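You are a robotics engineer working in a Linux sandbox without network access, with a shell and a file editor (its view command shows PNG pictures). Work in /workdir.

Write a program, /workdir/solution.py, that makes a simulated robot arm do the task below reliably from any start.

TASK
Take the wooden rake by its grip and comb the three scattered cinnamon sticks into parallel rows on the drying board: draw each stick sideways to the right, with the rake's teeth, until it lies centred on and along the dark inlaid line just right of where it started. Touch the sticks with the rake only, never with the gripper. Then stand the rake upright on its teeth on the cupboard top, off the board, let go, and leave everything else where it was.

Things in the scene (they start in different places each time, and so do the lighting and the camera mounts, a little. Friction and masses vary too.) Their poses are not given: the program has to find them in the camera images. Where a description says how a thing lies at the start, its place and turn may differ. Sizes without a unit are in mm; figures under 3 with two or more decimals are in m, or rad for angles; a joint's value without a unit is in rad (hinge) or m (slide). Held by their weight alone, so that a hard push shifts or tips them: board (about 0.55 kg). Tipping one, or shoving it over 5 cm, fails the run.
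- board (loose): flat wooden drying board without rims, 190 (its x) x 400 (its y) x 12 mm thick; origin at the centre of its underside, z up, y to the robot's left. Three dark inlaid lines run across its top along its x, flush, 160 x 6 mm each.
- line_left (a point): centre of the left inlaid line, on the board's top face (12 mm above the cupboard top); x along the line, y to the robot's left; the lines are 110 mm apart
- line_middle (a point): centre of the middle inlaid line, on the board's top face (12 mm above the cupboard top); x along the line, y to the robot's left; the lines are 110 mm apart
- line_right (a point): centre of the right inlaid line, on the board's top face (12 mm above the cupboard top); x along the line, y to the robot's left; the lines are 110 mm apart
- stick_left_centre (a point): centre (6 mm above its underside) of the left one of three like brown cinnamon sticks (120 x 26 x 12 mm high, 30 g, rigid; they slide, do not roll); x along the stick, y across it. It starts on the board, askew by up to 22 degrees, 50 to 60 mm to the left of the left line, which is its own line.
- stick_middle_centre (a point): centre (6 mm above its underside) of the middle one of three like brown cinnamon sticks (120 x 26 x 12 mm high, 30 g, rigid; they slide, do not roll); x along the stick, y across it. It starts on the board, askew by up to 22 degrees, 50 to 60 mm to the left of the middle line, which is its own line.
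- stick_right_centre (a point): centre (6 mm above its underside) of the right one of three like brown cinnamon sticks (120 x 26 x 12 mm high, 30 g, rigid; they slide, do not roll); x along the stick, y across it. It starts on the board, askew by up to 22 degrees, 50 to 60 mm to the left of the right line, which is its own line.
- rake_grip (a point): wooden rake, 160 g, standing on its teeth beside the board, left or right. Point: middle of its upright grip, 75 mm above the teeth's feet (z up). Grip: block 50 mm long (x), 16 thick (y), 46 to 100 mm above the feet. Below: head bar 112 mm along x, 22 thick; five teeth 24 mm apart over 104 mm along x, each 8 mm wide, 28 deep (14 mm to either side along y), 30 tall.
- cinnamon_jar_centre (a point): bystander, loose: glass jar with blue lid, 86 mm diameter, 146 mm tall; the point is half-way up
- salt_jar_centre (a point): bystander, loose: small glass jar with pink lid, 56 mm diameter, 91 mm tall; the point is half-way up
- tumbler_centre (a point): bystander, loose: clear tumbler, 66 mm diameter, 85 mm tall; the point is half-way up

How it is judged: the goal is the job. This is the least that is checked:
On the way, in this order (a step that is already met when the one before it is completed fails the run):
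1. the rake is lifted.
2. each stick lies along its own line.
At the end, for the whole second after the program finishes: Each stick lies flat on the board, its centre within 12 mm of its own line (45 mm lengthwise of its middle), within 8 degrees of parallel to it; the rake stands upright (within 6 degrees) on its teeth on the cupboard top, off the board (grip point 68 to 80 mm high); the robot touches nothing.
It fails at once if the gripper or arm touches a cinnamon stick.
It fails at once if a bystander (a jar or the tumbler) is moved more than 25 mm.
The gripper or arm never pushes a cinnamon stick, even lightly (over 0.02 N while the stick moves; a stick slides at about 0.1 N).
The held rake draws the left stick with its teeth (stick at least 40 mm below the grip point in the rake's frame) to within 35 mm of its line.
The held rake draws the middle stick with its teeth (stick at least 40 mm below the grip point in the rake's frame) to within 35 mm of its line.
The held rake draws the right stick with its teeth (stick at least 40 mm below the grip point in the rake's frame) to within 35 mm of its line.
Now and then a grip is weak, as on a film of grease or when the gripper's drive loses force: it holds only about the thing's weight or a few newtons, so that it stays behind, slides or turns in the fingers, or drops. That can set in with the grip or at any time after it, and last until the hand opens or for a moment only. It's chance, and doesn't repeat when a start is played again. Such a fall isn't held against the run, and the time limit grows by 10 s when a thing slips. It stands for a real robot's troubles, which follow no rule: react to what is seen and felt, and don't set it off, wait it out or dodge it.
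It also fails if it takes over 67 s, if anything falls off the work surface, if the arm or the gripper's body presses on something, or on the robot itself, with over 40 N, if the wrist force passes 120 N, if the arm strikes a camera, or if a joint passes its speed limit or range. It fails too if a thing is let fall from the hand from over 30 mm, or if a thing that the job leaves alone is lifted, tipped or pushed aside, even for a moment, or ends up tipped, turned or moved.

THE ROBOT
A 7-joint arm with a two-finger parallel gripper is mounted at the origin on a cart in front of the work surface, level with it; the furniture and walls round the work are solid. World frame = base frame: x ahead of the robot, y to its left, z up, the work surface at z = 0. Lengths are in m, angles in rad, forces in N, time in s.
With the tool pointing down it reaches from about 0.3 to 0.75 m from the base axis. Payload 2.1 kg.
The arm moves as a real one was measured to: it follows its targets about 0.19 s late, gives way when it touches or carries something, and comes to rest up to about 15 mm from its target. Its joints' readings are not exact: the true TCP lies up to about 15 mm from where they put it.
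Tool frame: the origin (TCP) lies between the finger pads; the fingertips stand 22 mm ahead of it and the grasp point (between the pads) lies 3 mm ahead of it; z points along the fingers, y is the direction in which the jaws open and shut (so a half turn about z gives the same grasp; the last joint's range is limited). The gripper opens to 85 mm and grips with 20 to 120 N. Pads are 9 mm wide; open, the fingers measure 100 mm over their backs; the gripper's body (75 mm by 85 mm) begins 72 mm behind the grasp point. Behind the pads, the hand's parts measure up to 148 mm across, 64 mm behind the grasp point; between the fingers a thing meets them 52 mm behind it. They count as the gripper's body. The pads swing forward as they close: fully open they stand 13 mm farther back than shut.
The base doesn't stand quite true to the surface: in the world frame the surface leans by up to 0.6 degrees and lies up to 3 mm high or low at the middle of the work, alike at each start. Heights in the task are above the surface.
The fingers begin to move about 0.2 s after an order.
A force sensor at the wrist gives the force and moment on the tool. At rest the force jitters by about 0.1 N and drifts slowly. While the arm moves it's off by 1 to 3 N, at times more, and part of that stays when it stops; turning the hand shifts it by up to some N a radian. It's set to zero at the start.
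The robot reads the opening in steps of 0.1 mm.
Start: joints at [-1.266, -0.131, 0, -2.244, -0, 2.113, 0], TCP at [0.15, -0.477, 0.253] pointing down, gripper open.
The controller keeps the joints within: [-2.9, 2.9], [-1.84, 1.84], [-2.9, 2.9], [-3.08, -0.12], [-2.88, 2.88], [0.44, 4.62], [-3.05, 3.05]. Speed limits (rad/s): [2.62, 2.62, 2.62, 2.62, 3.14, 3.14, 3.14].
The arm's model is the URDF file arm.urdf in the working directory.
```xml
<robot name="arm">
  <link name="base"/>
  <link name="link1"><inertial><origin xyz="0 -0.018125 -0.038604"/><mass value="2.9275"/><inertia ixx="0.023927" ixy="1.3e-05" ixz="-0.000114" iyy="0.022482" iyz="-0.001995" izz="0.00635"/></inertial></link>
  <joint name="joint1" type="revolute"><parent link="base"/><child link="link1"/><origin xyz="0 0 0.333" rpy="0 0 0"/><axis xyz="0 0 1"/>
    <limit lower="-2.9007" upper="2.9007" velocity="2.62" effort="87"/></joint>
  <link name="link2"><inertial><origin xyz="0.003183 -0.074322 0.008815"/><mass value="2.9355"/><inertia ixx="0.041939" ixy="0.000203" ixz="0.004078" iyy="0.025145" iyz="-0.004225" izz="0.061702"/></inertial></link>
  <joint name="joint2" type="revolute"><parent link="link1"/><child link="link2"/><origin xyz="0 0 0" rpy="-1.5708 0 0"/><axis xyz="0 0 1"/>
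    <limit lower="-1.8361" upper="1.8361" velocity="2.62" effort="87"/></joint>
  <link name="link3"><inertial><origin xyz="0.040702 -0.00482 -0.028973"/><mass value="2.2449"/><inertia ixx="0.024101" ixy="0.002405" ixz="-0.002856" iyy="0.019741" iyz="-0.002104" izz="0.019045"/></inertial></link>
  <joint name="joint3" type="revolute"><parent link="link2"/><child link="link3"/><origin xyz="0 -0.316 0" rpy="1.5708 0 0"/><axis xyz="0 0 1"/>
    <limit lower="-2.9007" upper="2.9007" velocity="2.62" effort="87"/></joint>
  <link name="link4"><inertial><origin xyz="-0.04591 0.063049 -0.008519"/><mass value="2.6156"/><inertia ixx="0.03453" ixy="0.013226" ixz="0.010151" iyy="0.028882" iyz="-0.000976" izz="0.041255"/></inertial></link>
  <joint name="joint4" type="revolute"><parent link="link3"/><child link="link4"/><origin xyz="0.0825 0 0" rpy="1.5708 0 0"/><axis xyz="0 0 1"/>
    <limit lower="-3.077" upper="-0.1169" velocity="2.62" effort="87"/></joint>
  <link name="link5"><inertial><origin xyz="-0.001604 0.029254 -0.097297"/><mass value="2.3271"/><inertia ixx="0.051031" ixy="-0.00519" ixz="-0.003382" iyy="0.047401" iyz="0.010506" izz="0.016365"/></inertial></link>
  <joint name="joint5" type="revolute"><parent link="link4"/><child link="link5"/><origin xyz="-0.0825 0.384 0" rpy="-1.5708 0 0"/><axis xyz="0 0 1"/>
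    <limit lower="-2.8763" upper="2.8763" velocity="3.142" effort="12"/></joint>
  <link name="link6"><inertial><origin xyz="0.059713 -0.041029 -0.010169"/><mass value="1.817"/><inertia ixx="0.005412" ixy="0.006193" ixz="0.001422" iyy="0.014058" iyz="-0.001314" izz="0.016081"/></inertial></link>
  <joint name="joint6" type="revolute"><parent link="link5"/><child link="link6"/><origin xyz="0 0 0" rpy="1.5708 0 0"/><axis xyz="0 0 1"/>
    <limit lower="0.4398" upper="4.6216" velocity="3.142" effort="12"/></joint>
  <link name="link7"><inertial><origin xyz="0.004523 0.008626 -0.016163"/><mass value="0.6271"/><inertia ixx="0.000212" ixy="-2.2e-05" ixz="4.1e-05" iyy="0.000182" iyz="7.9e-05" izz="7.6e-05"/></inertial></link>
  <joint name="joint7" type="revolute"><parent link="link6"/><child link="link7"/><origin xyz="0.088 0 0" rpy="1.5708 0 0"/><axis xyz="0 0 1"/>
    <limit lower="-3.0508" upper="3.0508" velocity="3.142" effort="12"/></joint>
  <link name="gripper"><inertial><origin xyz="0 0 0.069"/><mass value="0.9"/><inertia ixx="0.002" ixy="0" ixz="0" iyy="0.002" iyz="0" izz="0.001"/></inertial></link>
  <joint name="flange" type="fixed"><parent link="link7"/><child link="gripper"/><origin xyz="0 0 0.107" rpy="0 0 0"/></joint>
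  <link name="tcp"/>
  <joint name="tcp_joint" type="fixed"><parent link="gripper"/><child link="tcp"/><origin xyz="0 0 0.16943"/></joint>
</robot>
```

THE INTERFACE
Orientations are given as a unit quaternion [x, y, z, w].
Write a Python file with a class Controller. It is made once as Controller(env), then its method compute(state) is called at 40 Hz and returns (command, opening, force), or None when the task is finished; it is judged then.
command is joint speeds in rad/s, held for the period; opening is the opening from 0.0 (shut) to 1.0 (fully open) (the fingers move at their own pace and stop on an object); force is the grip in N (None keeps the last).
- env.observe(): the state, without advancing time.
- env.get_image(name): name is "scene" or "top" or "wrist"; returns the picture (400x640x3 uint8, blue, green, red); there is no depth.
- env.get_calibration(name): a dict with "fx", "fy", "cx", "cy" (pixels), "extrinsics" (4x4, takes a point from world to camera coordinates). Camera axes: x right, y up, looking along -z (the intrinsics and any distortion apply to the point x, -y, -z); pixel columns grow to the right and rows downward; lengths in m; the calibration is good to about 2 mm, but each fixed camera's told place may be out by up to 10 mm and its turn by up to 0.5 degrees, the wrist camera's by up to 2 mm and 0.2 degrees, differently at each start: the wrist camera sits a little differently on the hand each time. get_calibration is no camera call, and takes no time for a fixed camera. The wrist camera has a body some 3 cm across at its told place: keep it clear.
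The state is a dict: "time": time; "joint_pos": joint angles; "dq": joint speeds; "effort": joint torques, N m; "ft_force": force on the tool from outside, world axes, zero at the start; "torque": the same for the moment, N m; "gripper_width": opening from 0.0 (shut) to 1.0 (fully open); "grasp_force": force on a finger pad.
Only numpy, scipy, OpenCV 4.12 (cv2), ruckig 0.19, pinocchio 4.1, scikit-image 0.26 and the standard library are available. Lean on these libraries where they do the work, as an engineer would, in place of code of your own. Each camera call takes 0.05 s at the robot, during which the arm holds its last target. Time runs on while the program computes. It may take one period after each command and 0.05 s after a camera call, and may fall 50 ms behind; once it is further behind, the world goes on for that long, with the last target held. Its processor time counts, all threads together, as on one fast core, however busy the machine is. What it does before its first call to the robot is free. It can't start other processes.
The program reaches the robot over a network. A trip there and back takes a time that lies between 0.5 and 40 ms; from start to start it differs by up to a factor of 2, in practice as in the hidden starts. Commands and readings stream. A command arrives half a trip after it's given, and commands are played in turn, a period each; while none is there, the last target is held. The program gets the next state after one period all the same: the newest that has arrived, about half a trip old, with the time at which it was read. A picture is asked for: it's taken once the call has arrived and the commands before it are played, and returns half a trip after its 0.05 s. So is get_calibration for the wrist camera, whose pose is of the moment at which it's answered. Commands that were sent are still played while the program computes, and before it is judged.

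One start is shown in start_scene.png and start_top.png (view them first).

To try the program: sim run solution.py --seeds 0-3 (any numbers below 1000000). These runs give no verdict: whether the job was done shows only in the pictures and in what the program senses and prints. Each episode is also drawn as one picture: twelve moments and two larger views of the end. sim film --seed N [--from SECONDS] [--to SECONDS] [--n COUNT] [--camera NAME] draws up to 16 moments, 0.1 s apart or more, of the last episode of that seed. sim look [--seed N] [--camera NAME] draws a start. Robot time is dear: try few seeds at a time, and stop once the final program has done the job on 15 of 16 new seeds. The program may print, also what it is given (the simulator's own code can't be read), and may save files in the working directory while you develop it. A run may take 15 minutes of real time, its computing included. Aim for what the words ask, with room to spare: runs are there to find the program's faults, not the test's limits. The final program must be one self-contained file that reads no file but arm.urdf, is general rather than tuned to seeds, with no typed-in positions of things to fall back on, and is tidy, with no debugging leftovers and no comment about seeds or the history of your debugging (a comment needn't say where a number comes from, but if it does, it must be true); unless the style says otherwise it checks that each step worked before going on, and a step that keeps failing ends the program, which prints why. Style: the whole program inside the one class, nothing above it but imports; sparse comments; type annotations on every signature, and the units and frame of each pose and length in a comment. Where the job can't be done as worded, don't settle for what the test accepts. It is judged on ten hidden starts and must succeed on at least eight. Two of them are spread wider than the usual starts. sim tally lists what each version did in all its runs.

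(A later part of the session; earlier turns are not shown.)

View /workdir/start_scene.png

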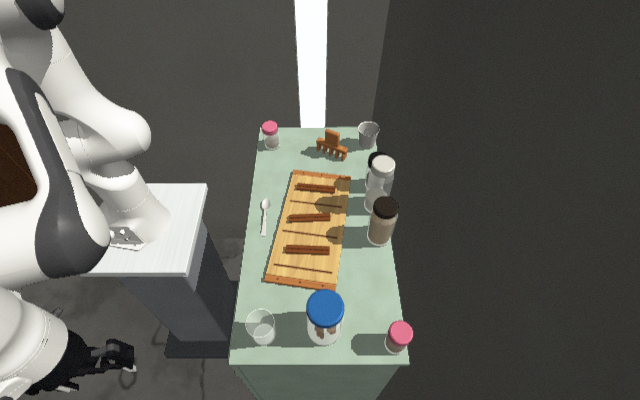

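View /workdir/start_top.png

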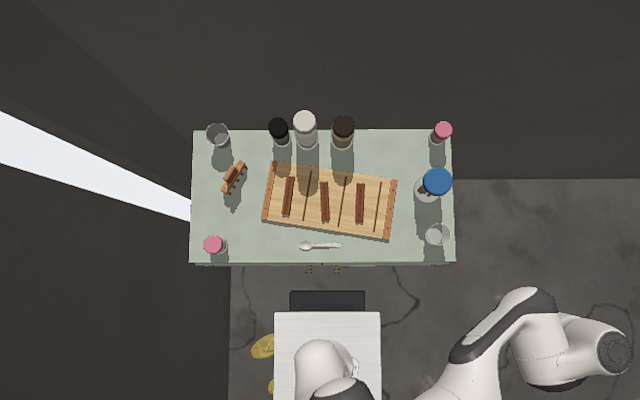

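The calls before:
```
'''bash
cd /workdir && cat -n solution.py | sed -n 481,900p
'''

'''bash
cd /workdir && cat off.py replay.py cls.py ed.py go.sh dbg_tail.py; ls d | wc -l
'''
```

```text
   481	        """Measures the board, its lines and the sticks from above, with the wrist camera."""
   482	        light, view = self._look()
   483	        self.board = self._spot_board(light, view, self.board[2, 3], 41)
   484	        self.board, _ = self._fit(view, self.board, [(self.board_shape, self._rim(light))], [0.01] * 5 + [0.03])
   485	        view = view @ self.board
   486	        dark, edges = self._dark_parts(light, view, np.zeros(self.PICTURE, bool))
   487	        found = sorted(self._stick_blobs(dark, view), key=lambda stick: stick[1])
   488	        if len(found) != 3:
   489	            raise RuntimeError(f"{len(found)} sticks in sight, not 3")
   490	        self.sticks = np.array([self._fit_stick(view, stick, edges)[0] for stick in found])
   491	
   492	        for stick in self.sticks:
   493	            edges = edges[self._outside(view @ self._flat(stick), self.stick_shape, edges) > 3]
   494	        across = self._on_plane(view, edges, 0)[:, 1]
   495	        phase = np.angle(np.exp(2j * np.pi * across / self.LINE_PITCH).sum()) / (2 * np.pi) * self.LINE_PITCH
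   496	        middle = self.sticks[:, 1].mean()
   497	        middle -= (middle - phase) % self.LINE_PITCH
   498	        self.lines = np.c_[np.zeros(3), middle + self.LINE_PITCH * np.arange(-1, 2)]
   499	        shift, matched = self._fit(view, np.eye(4), [(self._line_shape(), edges)], [0.01, 0.01, 0, 0, 0, 0])
   500	        if matched < 100:
   501	            raise RuntimeError("the inlaid lines were not found")
   502	        self.lines += shift[:2, 3]
   503	        self.level, self.seen[:] = self.board[2, 3], True
   504	
   505	    def _inspect(self) -> None:
   506	        """Measures the board and the sticks in sight again, with the rake in the hand."""
   507	        light, view = self._look()
   508	        hidden = self._grown(self._silhouette(self.wrist_view, self.rake_shape), 4)
   509	        dark, edges = self._dark_parts(light, view @ self.board, hidden)
   510	        on_lines = edges[self._outside(view @ self.board, self._line_shape(), edges) < 10]
   511	        for stick in self.sticks:
   512	            on_lines = on_lines[self._outside(view @ self.board @ self._flat(stick), self.stick_shape, on_lines) > 8]
   513	        outlines = [(self.board_shape, self._rim(light)), (self._line_shape(), on_lines)]
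   514	        self.board, _ = self._fit(view, self.board, outlines, [0.005] * 3 + [0.003, 0.003, 0.01])
   515	        self.level = (self.board @ np.r_[self._in_board(self.place)[:2], 0, 1])[2]
   516	        view = view @ self.board
   517	        found = np.reshape(self._stick_blobs(dark, view), (-1, 3))
   518	        for k, i in zip(*linear_sum_assignment((self.sticks[:, 1:2] - found[:, 1]) ** 2)):
   519	            guess = found[i]
   520	            stick, matched = self._fit_stick(view, guess, edges)
   521	            if abs(stick[0] - self.sticks[k, 0]) > 0.010:  # what looks like its end may be something's edge
   522	                slide = (self.sticks[k, 0] - stick[0]) * np.array([1, np.tan(stick[2]), 0])
   523	                if self._fit_stick(view, stick + slide, edges)[1] > matched - 6:
   524	                    stick = stick + slide
   525	            if matched > 50:
   526	                self.sticks[k], self.seen[k] = stick, True
   527	
   528	    def _find_rake(self, guess: np.ndarray) -> Optional[np.ndarray]:
   529	        """Place of the rake, if it stands upright on the cupboard top near the place `guess`."""
   530	        light, view = self._look()
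   531	        on_board = self._grown(self._silhouette(view @ self.board, self.board_shape), 10)
   532	        found = []
   533	        for blob in self._blobs(self._wood(light, 0.25) & ~on_board, 1200):
   534	            pose, size = self._rectangle(self._on_plane(view, blob, guess[2] + 0.055), guess[2], guess[3])
   535	            if 0.08 < size[0] < 0.18:
   536	                found.append((np.linalg.norm(pose[:2, 3] - guess[:2]), pose, blob))
   537	        if not found:
   538	            return None
   539	        _, pose, blob = min(found, key=lambda item: item[0])
   540	        near = np.zeros(self.PICTURE, bool)
   541	        near[blob[:, 1], blob[:, 0]] = True
   542	        valid = self._grown(near, 2) & ~self._near_dark(light) & ~on_board
   543	        edges = self._edges(light[..., 2] - light[..., 0], 0.25, valid)
   544	        pose[:3, :3] = pin.exp3(np.cross([0, 0, 1], self.board[:3, 2])) @ pose[:3, :3]
   545	        pose, matched = self._fit(view, pose, [(self.rake_shape, edges)], [0.01, 0.01, 0.01, 0, 0, 0.1])
   546	        return self._place_of(pose) if matched > max(60, 0.6 * len(edges)) else None
   547	
   548	    def _rake_marks(self, expected: np.ndarray) -> np.ndarray:
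   549	        """Pixels [column and row of the brass pin, row of the far end] of the rake in the hand; NaN if unseen."""
   550	        light, _ = self._look()
   551	        column, row = self._project(self.wrist_view, np.array([self.PIN]))[0].round().astype(int)
   552	        left, top = column - 16, row - 28
   553	        brass = cv2.blur(light[top:row + 24, left:column + 17] @ np.float32([-1, 1, 0]), (3, 3))
   554	        wood = np.median(brass[10:, 6:-6])
   555	        spots = self._blobs(brass > max((wood + brass.max()) / 2, wood + 0.04), 35)
   556	        if not spots:
   557	            return np.full(3, np.nan)
   558	        pin_at = spots[0].mean(axis=0) + [left, top]
   559	
   560	        brown = np.median(light[:, column - 7:column + 8] @ np.float32([-1, -1, 2]), axis=1)
   561	        before = np.convolve(brown, np.ones(3) / 3)[:len(brown)]
   562	        fall = before[:-3] - before[3:]
   563	        ends, _ = find_peaks(fall, height=0.12, distance=3)
   564	        ends = ends[(ends > row + 70) & (before[ends] > 0.7 * np.median(brown[row + 25:row + 70]))]
   565	        if not len(ends):
   566	            return np.r_[pin_at, np.nan]
   567	        merit = np.minimum(fall[ends], 0.25) * np.exp(-abs(ends - expected[2]) / 15)
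   568	        return np.r_[pin_at, ends[np.argmax(merit)] + 0.5]
   569	
   570	    def _marks_for(self, shift: np.ndarray) -> np.ndarray:
   571	        """What _rake_marks would give with the rake shifted (m, rake frame) from its seat."""
   572	        view = self.wrist_view @ self._pose(*shift)
   573	        blur = 2  # pixels by which dark wood looks shorter against a bright ground
   574	        return np.r_[self._project(view, np.array([self.PIN]))[0],
   575	                     self._project(view, np.vstack(self.rake_shape))[:, 1].max() - blur]
   576	
   577	    def _shift_for(self, marks: np.ndarray) -> np.ndarray:
   578	        """The inverse of _marks_for."""
   579	        return least_squares(lambda shift: self._marks_for(shift) - marks, np.zeros(3), x_scale=0.01, max_nfev=10).x
   580	
   581	    def _look(self) -> tuple[np.ndarray, np.ndarray]:
   582	        """Log colours of a wrist picture, and its view from the world frame."""
   583	        image = self.env.get_image("wrist")
   584	        self.state = self.env.observe()
   585	        return self._log_colours(image), self.wrist_view @ np.linalg.inv(self._hand())
   586	
   587	    @staticmethod
   588	    def _log_colours(image: np.ndarray) -> np.ndarray:
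   589	        """Differences between these channels hardly change in shadow."""
   590	        return cv2.log(cv2.GaussianBlur(image.astype(np.float32), (0, 0), 0.6) + 2)
   591	
   592	    @staticmethod
   593	    def _wood(light: np.ndarray, warmth: float = 0.17) -> np.ndarray:
   594	        blue, green, red = cv2.split(light)
   595	        return (red - blue > warmth) & (green - blue > 0.11) & (red > np.log(24))
   596	
   597	    def _near_dark(self, light: np.ndarray) -> np.ndarray:
   598	        return self._grown(light[..., 2] < np.log(22), 3)
   599	
   600	    def _rim(self, light: np.ndarray) -> np.ndarray:
   601	        """Pixels where wood borders on the green cupboard top."""
   602	        blue, green, red = cv2.split(light)
   603	        cupboard = (green - red > 0.02) & (green - blue > 0.02) & (green > np.log(30))
   604	        wood = cv2.morphologyEx(self._wood(light).astype(np.uint8), cv2.MORPH_OPEN, np.ones((5, 5)))
   605	        valid = self._grown(cupboard, 3) & self._grown(wood, 2) & ~self._near_dark(light)
   606	        return self._edges(red - blue, 0.2, valid)[::2]
   607	
   608	    def _dark_parts(self, light: np.ndarray, view: np.ndarray, hidden: np.ndarray) -> tuple[np.ndarray, np.ndarray]:
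   609	        """Mask and edge pixels of the sticks and lines; `view` is from the board frame."""
   610	        field = self._silhouette(view, [self._block(self.BOARD[0], self.BOARD[1] - 0.044, 0, 0)])
   611	        valid = cv2.erode(field & self._wood(light), np.ones((5, 5))).astype(bool) & ~hidden
   612	        if valid.sum() < 3000:
   613	            raise RuntimeError("the board has gone out of sight")
   614	        redness = light[..., 2] - light[..., 1]
   615	        shades = np.sort(redness[valid])
   616	        levels = np.arange(0, 0.75 * np.percentile(shades, 96), 0.005)
   617	        common = np.searchsorted(shades, levels + 0.01) - np.searchsorted(shades, levels - 0.01) > 0.04 * len(shades)
   618	        level = levels[common].max(initial=0) + 0.04  # bare board is of one shade, or paler where overexposed
   619	        return (redness > level) & valid, self._edges(redness, level, valid)
   620	
   621	    def _stick_blobs(self, dark: np.ndarray, view: np.ndarray) -> list[np.ndarray]:
   622	        """Rough [x, y, yaw] (board frame) of each stick whose near end is in sight."""
   623	        width = np.linalg.norm(np.subtract(*self._project(view, np.array([[0, 0, 0], [0, 0.013, 0]]))))
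   624	        kernel = cv2.getStructuringElement(cv2.MORPH_ELLIPSE, (int(width) | 1,) * 2)
   625	        dark = cv2.morphologyEx(dark.astype(np.uint8), cv2.MORPH_CLOSE, np.ones((3, 3)))
   626	        sticks = []
   627	        for blob in self._blobs(cv2.morphologyEx(dark, cv2.MORPH_OPEN, kernel), 400):
   628	            pose, size = self._rectangle(self._on_plane(view, blob, self.STICK[2] / 2), 0)
   629	            cut_off = blob[:, 0].min() < 5 or blob[:, 0].max() > self.PICTURE[1] - 6
   630	            if size[0] > 0.05 and size[1] < 0.045 and not cut_off:
   631	                sticks.append(self._place_of(pose @ self._pose((self.STICK[0] - size[0]) / 2, 0, 0))[[0, 1, 3]])
   632	        return sticks
   633	
   634	    def _fit_stick(self, view: np.ndarray, guess: np.ndarray, edges: np.ndarray) -> tuple[np.ndarray, int]:
   635	        """A stick's [x, y, yaw] (board frame) refined from a guess, and the count of edge pixels it meets."""
   636	        edges = edges[self._outside(view @ self._flat(guess), self.stick_shape, edges) < 6]
   637	        pose, matched = self._fit(view, self._flat(guess), [(self.stick_shape, edges)], [0.004, 0.004, 0, 0, 0, 0.08])
   638	        return self._place_of(pose)[[0, 1, 3]], matched
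   639	
   640	    def _line_shape(self) -> list[np.ndarray]:
   641	        """Corners (m, board frame) of the three lines."""
   642	        return [self._block(*self.LINE, 0, 0) + [x, y, 0] for x, y in self.lines]
   643	
   644	    def _fit(self, view: np.ndarray, pose: np.ndarray, outlines: list[tuple[list[np.ndarray], np.ndarray]],
   645	             spread: Sequence[float]) -> tuple[np.ndarray, int]:
   646	        """Moves a pose until its shapes' outlines meet their edge pixels; also counts the pixels met.
   647	
   648	        `spread` is the pose's uncertainty along and about its own axes (m, rad); 0 locks an axis.
   649	        """
   650	        free = np.flatnonzero(spread)
   651	
   652	        def moved(x: np.ndarray) -> np.ndarray:
   653	            step = np.zeros(6)
   654	            step[free] = x[:len(free)] * np.take(spread, free)
   655	            return pose @ pin.exp6(step).homogeneous
   656	
   657	        def misfit(x: np.ndarray) -> np.ndarray:
   658	            seen = view @ moved(x)
   659	            swell = x[len(free):]  # pixels by which thresholding moves each outline
   660	            return np.concatenate([self._outside(seen, shape, edges) - 0.5 * s
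   661	                                   for (shape, edges), s in zip(outlines, swell)] + [x])
   662	
   663	        x = np.zeros(len(free) + len(outlines))
   664	        for scale in (3.0, 0.7):
   665	            result = least_squares(misfit, x, loss="cauchy", f_scale=scale, max_nfev=10, ftol=2e-3)
   666	            x = result.x
   667	        return moved(x), int(np.sum(abs(result.fun[:-len(x)]) < 1.5))
   668	
   669	    def _outside(self, view: np.ndarray, shape: list[np.ndarray], pixels: np.ndarray) -> np.ndarray:
   670	        """Signed distance of pixels from the outline of a shape made of convex parts."""
   671	        distances = []
   672	        for part in shape:
   673	            corners = self._project(view, part)
   674	            hull = corners[cv2.convexHull(corners.astype(np.float32), returnPoints=False).ravel()]
   675	            sides = np.roll(hull, -1, axis=0) - hull
   676	            normals = sides[:, ::-1] * [1, -1] / np.hypot(*sides.T)[:, None]
   677	            distances.append((normals @ pixels.T - (hull * normals).sum(axis=1)[:, None]).max(axis=0))
   678	        return np.min(distances, axis=0)
   679	
   680	    def _silhouette(self, view: np.ndarray, shape: list[np.ndarray]) -> np.ndarray:
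   681	        mask = np.zeros(self.PICTURE, np.uint8)
   682	        for part in shape:
   683	            cv2.fillConvexPoly(mask, cv2.convexHull(self._project(view, part).round().astype(np.int32)), 1)
   684	        return mask
   685	
   686	    @staticmethod
   687	    def _grown(mask: np.ndarray, pixels: int) -> np.ndarray:
   688	        return cv2.dilate(mask.astype(np.uint8), np.ones((2 * pixels + 1,) * 2)) > 0
   689	
   690	    @staticmethod
   691	    def _edges(field: np.ndarray, level: float, valid: np.ndarray) -> np.ndarray:
   692	        """Sub-pixel [column, row] points where the field crosses the level."""
   693	        curves = [curve[::2, ::-1] for curve in find_contours(field, level, mask=valid) if len(curve) > 8]
   694	        return np.vstack(curves + [np.zeros((0, 2))])
   695	
   696	    @staticmethod
   697	    def _blobs(mask: np.ndarray, least: int) -> list[np.ndarray]:
   698	        """[column, row] pixels of each connected patch of over `least` pixels, largest first."""
   699	        _, labels, stats, _ = cv2.connectedComponentsWithStats(mask.astype(np.uint8))
   700	        areas = stats[1:, cv2.CC_STAT_AREA]
   701	        return [cv2.findNonZero((labels == i + 1).astype(np.uint8)).reshape(-1, 2)
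   702	                for i in np.argsort(-areas) if areas[i] > least]
   703	
   704	    # ---- geometry ----
   705	
   706	    @staticmethod
   707	    def _view(calibration: dict) -> np.ndarray:
   708	        fx, fy, cx, cy = (calibration[key] for key in ("fx", "fy", "cx", "cy"))
   709	        lens = np.array([[fx, 0, cx], [0, fy, cy], [0, 0, 1]])
   710	        return lens @ np.diag([1, -1, -1]) @ np.array(calibration["extrinsics"])[:3]
   711	
   712	    @staticmethod
   713	    def _project(view: np.ndarray, points: np.ndarray) -> np.ndarray:
   714	        seen = points @ view[:, :3].T + view[:, 3]
   715	        return seen[:, :2] / seen[:, 2:]
   716	
   717	    @staticmethod
   718	    def _on_plane(view: np.ndarray, pixels: np.ndarray, z: float) -> np.ndarray:
   719	        """[x, y] (m, the view's frame) where the pixels' rays meet the plane at height z."""
   720	        plane = np.c_[view[:, :2], view[:, 2] * z + view[:, 3]]
   721	        points = np.c_[pixels, np.ones(len(pixels))] @ np.linalg.inv(plane).T
   722	        return points[:, :2] / points[:, 2:]
   723	
   724	    def _rectangle(self, points: np.ndarray, z: float, heading: float = 0.0) -> tuple[np.ndarray, np.ndarray]:
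   725	        """Pose (height z, long side along x, yaw nearest `heading`) and size (m) of the rectangle round points."""
   726	        centre, size, degrees = cv2.minAreaRect(points.astype(np.float32))
   727	        yaw = np.radians(degrees if size[0] > size[1] else degrees + 90)
   728	        return self._pose(*centre, z, yaw - np.pi * round((yaw - heading) / np.pi)), np.sort(size)[::-1]
   729	
   730	    @staticmethod
   731	    def _block(length: float, width: float, bottom: float, top: float, bevel: float = 0.0) -> np.ndarray:
   732	        """Corners (m) of a box centred on the z axis."""
   733	        half = np.array([length, width, top - bottom]) / 2
   734	        reaches = half - bevel * (1 - np.eye(3))
   735	        signs = np.array(list(itertools.product((-1, 1), repeat=3)))
   736	        return np.unique((signs[:, None] * reaches).reshape(-1, 3), axis=0) + [0, 0, (top + bottom) / 2]
   737	
   738	    @staticmethod
   739	    def _pose(x: float, y: float, z: float, yaw: float = 0.0, roll: float = 0.0) -> np.ndarray:
   740	        return pin.SE3(pin.rpy.rpyToMatrix(float(roll), 0.0, float(yaw)), np.array([x, y, z], float)).homogeneous
   741	
   742	    def _flat(self, stick: np.ndarray) -> np.ndarray:
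   743	        """Pose (board frame) of a stick's underside, from its [x, y, yaw]."""
   744	        return self._pose(stick[0], stick[1], 0, stick[2])
   745	
   746	    @staticmethod
   747	    def _place_of(pose: np.ndarray) -> np.ndarray:
   748	        """The upright place nearest to a pose."""
   749	        return np.r_[pose[:3, 3], np.arctan2(pose[1, 0], pose[0, 0]), 0]
   750	
   751	    # ---- motion ----
   752	
   753	    def _hand(self) -> np.ndarray:
   754	        """Pose of the held-rake frame, by the joints' readings."""
   755	        pin.framesForwardKinematics(self.model, self.data, np.array(self.state["joint_pos"]))
   756	        return self.data.oMf[self.tcp].homogeneous @ np.linalg.inv(self.tcp_in_rake)
   757	
   758	    def _step(self) -> Steps:
   759	        """One period of tracking self.place, with the arm's lag, friction and sag made up for."""
   760	        if np.linalg.norm(self.state["ft_force"]) > 35:
   761	            raise RuntimeError("the hand ran into something")
   762	        goal = self._pose(*self.place) @ self.tcp_in_rake
   763	        q = self.q_ref.copy()
   764	        used = [0, 1, 3, 4, 5, 6]  # the elbow's swivel stays put
   765	        for _ in range(2):
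   766	            jacobian = pin.computeFrameJacobian(self.model, self.data, q, self.tcp, pin.LOCAL_WORLD_ALIGNED)
   767	            now = pin.updateFramePlacement(self.model, self.data, self.tcp)
   768	            error = np.r_[goal[:3, 3] - now.translation, pin.log3(goal[:3, :3] @ now.rotation.T)]
   769	            q[used] += np.linalg.solve(jacobian[:, used], error)
   770	        if np.any(q < self.model.lowerPositionLimit + 0.05) or np.any(q > self.model.upperPositionLimit - 0.05):
   771	            raise RuntimeError("a place is out of the arm's reach")
   772	        velocity = (q - self.q_ref) / self.DT
   773	        acceleration = np.clip((q - 2 * self.q_ref + self.q_past[-2]) / self.DT ** 2, -4, 4)
   774	        self.q_ref, self.q_past = q, self.q_past[1:] + [q]
   775	        behind = self.q_past[0] - self.state["joint_pos"]
   776	        self.q_trim = np.clip(self.q_trim + 1.5 * self.DT * np.clip(behind, -0.01, 0.01), -0.04, 0.04)
   777	
   778	        jacobian = pin.computeFrameJacobian(self.model, self.data, q, self.flange, pin.LOCAL_WORLD_ALIGNED)
   779	        stiffness, damping = (np.diag(joints) + jacobian.T * flange @ jacobian
   780	                              for joints, flange in (self.STIFFNESS, self.DAMPING))
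   781	        heading = np.tanh(velocity / 0.01)
   782	        heading += (1 - abs(heading)) * 0.8 * np.tanh(behind / 0.002)
   783	        torque = pin.crba(self.model, self.data, q) @ acceleration + damping @ velocity
   784	        torque += 0.9 * self.FRICTION * heading + jacobian[2] * self.load
   785	        target = q + self.q_trim + np.linalg.solve(stiffness, torque)
   786	        speed = np.clip((target - self.q_sent) / self.DT, -2.0, 2.0)
   787	        self.q_sent += speed * self.DT
   788	        yield speed, self.opening / self.JAWS, self.GRIP_FORCE
   789	
   790	    def _move(self, goal: Sequence[float], speed: float, stop: Optional[Callable[[], bool]] = None) -> Steps:
   791	        """Goes straight to a place at up to `speed` m/s; returns True if `stop` cut the move short."""
   792	        plan, path = ruckig.InputParameter(5), ruckig.Trajectory(5)
   793	        plan.current_position, plan.target_position = list(self.place), list(goal)
   794	        plan.max_velocity = [speed] * 3 + [min(1.2, 8 * speed)] * 2
   795	        plan.max_acceleration = [np.clip(3.5 * speed, 0.2, 0.8)] * 3 + [2.5] * 2
   796	        plan.max_jerk = [4.0] * 3 + [15.0] * 2
   797	        plan.synchronization = ruckig.Synchronization.Phase
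   798	        ruckig.Ruckig(5).calculate(plan, path)
   799	        for t in np.arange(self.DT, path.duration + self.DT, self.DT):
   800	            if stop and stop():
   801	                return True
   802	            self.place = np.array(path.at_time(min(t, path.duration))[0])
   803	            yield from self._step()
   804	        return False
   805	
   806	    def _settle(self, tolerance: float, patience: float = 0.8) -> Steps:
   807	        """Waits, `patience` s at most, until the hand rests within `tolerance` m of its place."""
   808	        for _ in range(round(patience / self.DT)):
   809	            yield from self._step()
   810	            still = np.max(np.abs(self.state["dq"])) < 0.02
   811	            if still and np.linalg.norm(self._hand()[:3, 3] - self.place[:3]) < tolerance:
   812	                return
   813	
   814	    def _pressing(self, force: float) -> Callable[[], bool]:
   815	        """A test for the upward force on the hand having grown by `force` N from now."""
   816	        rest = self.state["ft_force"][2]
   817	        return lambda: self.state["ft_force"][2] - rest > force
   818	
   819	    def _touch_down(self, z: float) -> Steps:
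   820	        """Lowers the teeth onto something expected at world height z (m); returns whether they met it."""
   821	        touching = self._pressing(2.5)
   822	        for height, speed in ((0.005, 0.06), (0.005, 0.018), (-0.020, 0.018)):
   823	            if (yield from self._move(self._at_height(z + height), speed, touching)):
   824	                if self._hand()[2, 3] < z + 0.008:
   825	                    return True
   826	                yield from self._settle(0, 0.25)  # an early touch must last, or it was the sensor's wobble
   827	                if touching():
   828	                    return True
   829	        return False
   830	
   831	    def _jaws(self, opening: float) -> Steps:
   832	        """Opens or shuts the fingers (m) and waits until they have stopped."""
   833	        self.opening = opening
   834	        widths = []
   835	        while len(widths) < 16 or (abs(widths[-1] - widths[-5]) > 0.003 and len(widths) < 60):
   836	            widths.append(self.state["gripper_width"])
   837	            yield from self._step()
```

```text
import pickle,numpy as np,cv2,time
from solution import Controller
np.set_printoptions(precision=4,suppress=True,linewidth=200)
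log,sh=pickle.load(open('d/p0.pkl','rb'))
W=[s for s in sh if s[0]=='wrist']
class E:
    top=sh[0]; w=W[0]
    def observe(s): return s.w[4]
    def get_calibration(s,n): return (s.top if n=='top' else s.w)[2]
    def get_image(s,n): return s.im if n=='top' else s.w[1]
if __name__=='__main__':
  e=E(); c=Controller(e)
  for i in list(range(48))[::-1]:
    e.im=cv2.imread(f'looks/top_{i}.png'); r=c._overview(); R=c._place_of(c.board@r)
    print(i,c._place_of(c.board)[[0,1,3]],R[[0,1,3]],c.jar,c._path_is_clear(R,c._over_board([0,-.045,0,0],.02)),c._path_is_clear(R,c._over_board([0,.12,0,0],.02)),round(c._lean(0,.175),2))
  e.w=W[2]; t=time.time(); c._survey(); print(time.time()-t,c.board,c.lines,c.sticks)
  for i in (3,4): e.w=W[i]; t=time.time(); print(c._find_rake(c._place_of(c.board@r)),time.time()-t)
  for i in (5,6,7,11): e.w=W[i]; t=time.time(); c._inspect(); print(time.time()-t,c._place_of(c.board),c.sticks.ravel())
  t=time.time(); print([c._entry(k) for k in range(3)],time.time()-t)
from off import *
import glob,sys
e=E(); c=Controller(e)
for f in sorted(glob.glob('d/r*.pkl')):
    D=pickle.load(open(f,'rb')); S=[s for s in D['shots'] if s[0]=='wrist']; c.wrist_view=D['wv']
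    if f<'d/r178': c.tcp_in_rake=c._pose(0,0,.074,0,np.pi)
    else: c.tcp_in_rake=c._pose(0,0,.075,0,np.pi)
    s=S[0]; e.w=(0,s[1],0,0,s[2]); c.board=s[3]['board']
    try: c._survey(); print(f,c.lines[1],(c.sticks*[1000,1000,57.3]).round(1).ravel())
    except RuntimeError as x: print(f,x)
from off import *
import glob,sys
np.set_printoptions(precision=2)
e=E(); c=Controller(e); worst=[]
for f in sorted(glob.glob('d/r*.pkl')):
    D=pickle.load(open(f,'rb')); S=[s for s in D['shots'] if s[0]=='wrist']; c.wrist_view=D['wv']
    c.tcp_in_rake=c._pose(0,0,.074 if f<'d/r178' else .075,0,np.pi)
    ids=[0]+[i for i in range(2,len(S)-1) if not np.allclose(S[i][3]['board'],S[i+1][3]['board'])]
    for i in ids:
        s=S[i]; e.w=(0,s[1],0,0,s[2])
        if i==0: c.board=s[3]['board']; c._survey()
        else: n=S[i+1][3]; c.board,c.sticks,c.lines=n['board'],n['sticks'],n['lines']
        l,v=c._look(); v=v@c.board; r=l[...,2]-l[...,1]
        hid=c._grown(c._silhouette(c.wrist_view,c.rake_shape),8)&(i>0); hid[240:]|=i>0
        fld=(cv2.erode(c._silhouette(v,[c._block(.19,.35,0,0)])&c._wood(l),np.ones((5,5)))>0)&~hid
        st=sum(c._silhouette(v@c._flat(k),c.stick_shape) for k in c.sticks)>0; ln=c._silhouette(v,c._line_shape())>0
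        B=fld&~c._grown(st|ln,5); K=fld&~c._grown(~st,4); L=fld&~c._grown(~ln,1 if i==0 else 2)&~c._grown(st,3)
        print(f[3:8],i,'board',np.percentile(r[B],[50,90,99.8]),'stick',np.percentile(r[K],[1,50]),'line',np.percentile(r[L],[5,50]) if L.any() else 0,'all',np.percentile(r[fld],[60,70,96]))
class Ed:
    def __init__(s,f): s.f=f; s.s=open(f).read()
    def rep(s,a,b):
        assert s.s.count(a)==1,(s.s.count(a),a); s.s=s.s.replace(a,b)
    def all(s,a,b):
        assert a in s.s,a; s.s=s.s.replace(a,b)
    def between(s,a,b,new):
        i=s.s.index(a); j=s.s.index(b,i) if b else len(s.s); s.s=s.s[:i]+new+s.s[j:]
    def save(s): open(s.f,'w').write(s.s)
cat solution.py dbg_tail.py $2 > dbg.py; sim run dbg.py --seeds $1


import pickle, time, os
np.set_printoptions(precision=4,suppress=True,linewidth=200)
Base=Controller
class Env:
    def __init__(s,e): s.e=e; s.shots=[]; s.cal={}
    def observe(s): return s.e.observe()
    def get_calibration(s,n): s.cal[n]=s.e.get_calibration(n); return s.cal[n]
    def get_image(s,n):
        im=s.e.get_image(n); s.shots.append([n,im,s.e.observe(),None]); return im
class Controller(Base):
    def __init__(s,env):
        s.log=[]; s.notes=[]; super().__init__(Env(env)); s.q0=s.state
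    def note(s,*a): print(f"{s.state['time']:.1f}",*a)
    def _look(s):
        r=super()._look(); s.env.shots[-1][3]=dict(board=s.board.copy(),sticks=s.sticks.copy(),lines=s.lines.copy(),place=s.place.copy(),home=s.home.copy()); return r
    def _overview(s):
        r=super()._overview(); s.note('top',s._place_of(s.board),s._place_of(s.board@r[0]),s.jar); return r
    def _survey(s):
        super()._survey(); s.note('survey',s._place_of(s.board),s.board[:3,2],s.lines[1],(s.sticks*[1000,1000,57.3]).round(1).ravel())
    def _inspect(s,*a):
        t=time.process_time(); r=super()._inspect(*a); s.note('insp',s._place_of(s.board)[[0,1,3]],round(s.level,4),s.seen*1,((s.sticks-np.c_[s.lines,np.zeros(3)])*[1000,1000,57.3]).round(1).ravel(),r,round(time.process_time()-t,2)); return r
    def _find_rake(s,g):
        r=super()._find_rake(g); (r is None and s.note('NO RAKE')); return r
    def _low_route(s,a,b):
        t=time.process_time(); r=super()._low_route(a,b)
        if r is None or len(r)>1: s.note('ROUTE',a,r,time.process_time()-t)
        return r
    def _touch_down(s,z):
        r=yield from super()._touch_down(z); s.note('touch',r,round((s._hand()[2,3]-z)*1000,1),'xy',((s._hand()[:2,3]-s.place[:2])*1000).round(1),'roll',round(s.place[4],2)); return r
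    def _rake_marks(s,e):
        r=super()._rake_marks(e); s.notes.append((s.state['time'],r,s.seat_marks.copy()))
        if not abs(r-e).max()<3.4: s.note('rows',r,e)
        return r
    def _grip(s):
        r=yield from super()._grip(); s.note('grip',r,(s._shift_for(s.seat_marks)*1000).round(1),round(s.state['grasp_force'])); return r
    def compute(s,st):
        try: r=super().compute(st)
        except Exception:
            import traceback; print(traceback.format_exc()); r=None
        s.log.append((st,s.place.copy(),s.q_ref.copy(),s.q_sent.copy(),s._hand()))
        if r is None:
            dd=np.array([abs(n[1]-n[2]) for n in s.notes[1:] if n[1] is not None] or [[0,0,0]]); print('rows n',len(dd),'max',dd.max(0))
            for n in ('top','scene'): s.env.get_calibration(n); s.env.get_image(n)
            f=f"d/r{time.time_ns()//1000%10**11}.pkl"; print(f)
            pickle.dump(dict(log=s.log,shots=s.env.shots,cal=s.env.cal,wv=s.wrist_view,q0=s.q0,rows=s.notes),open(f,'wb'))
        return r
28
```

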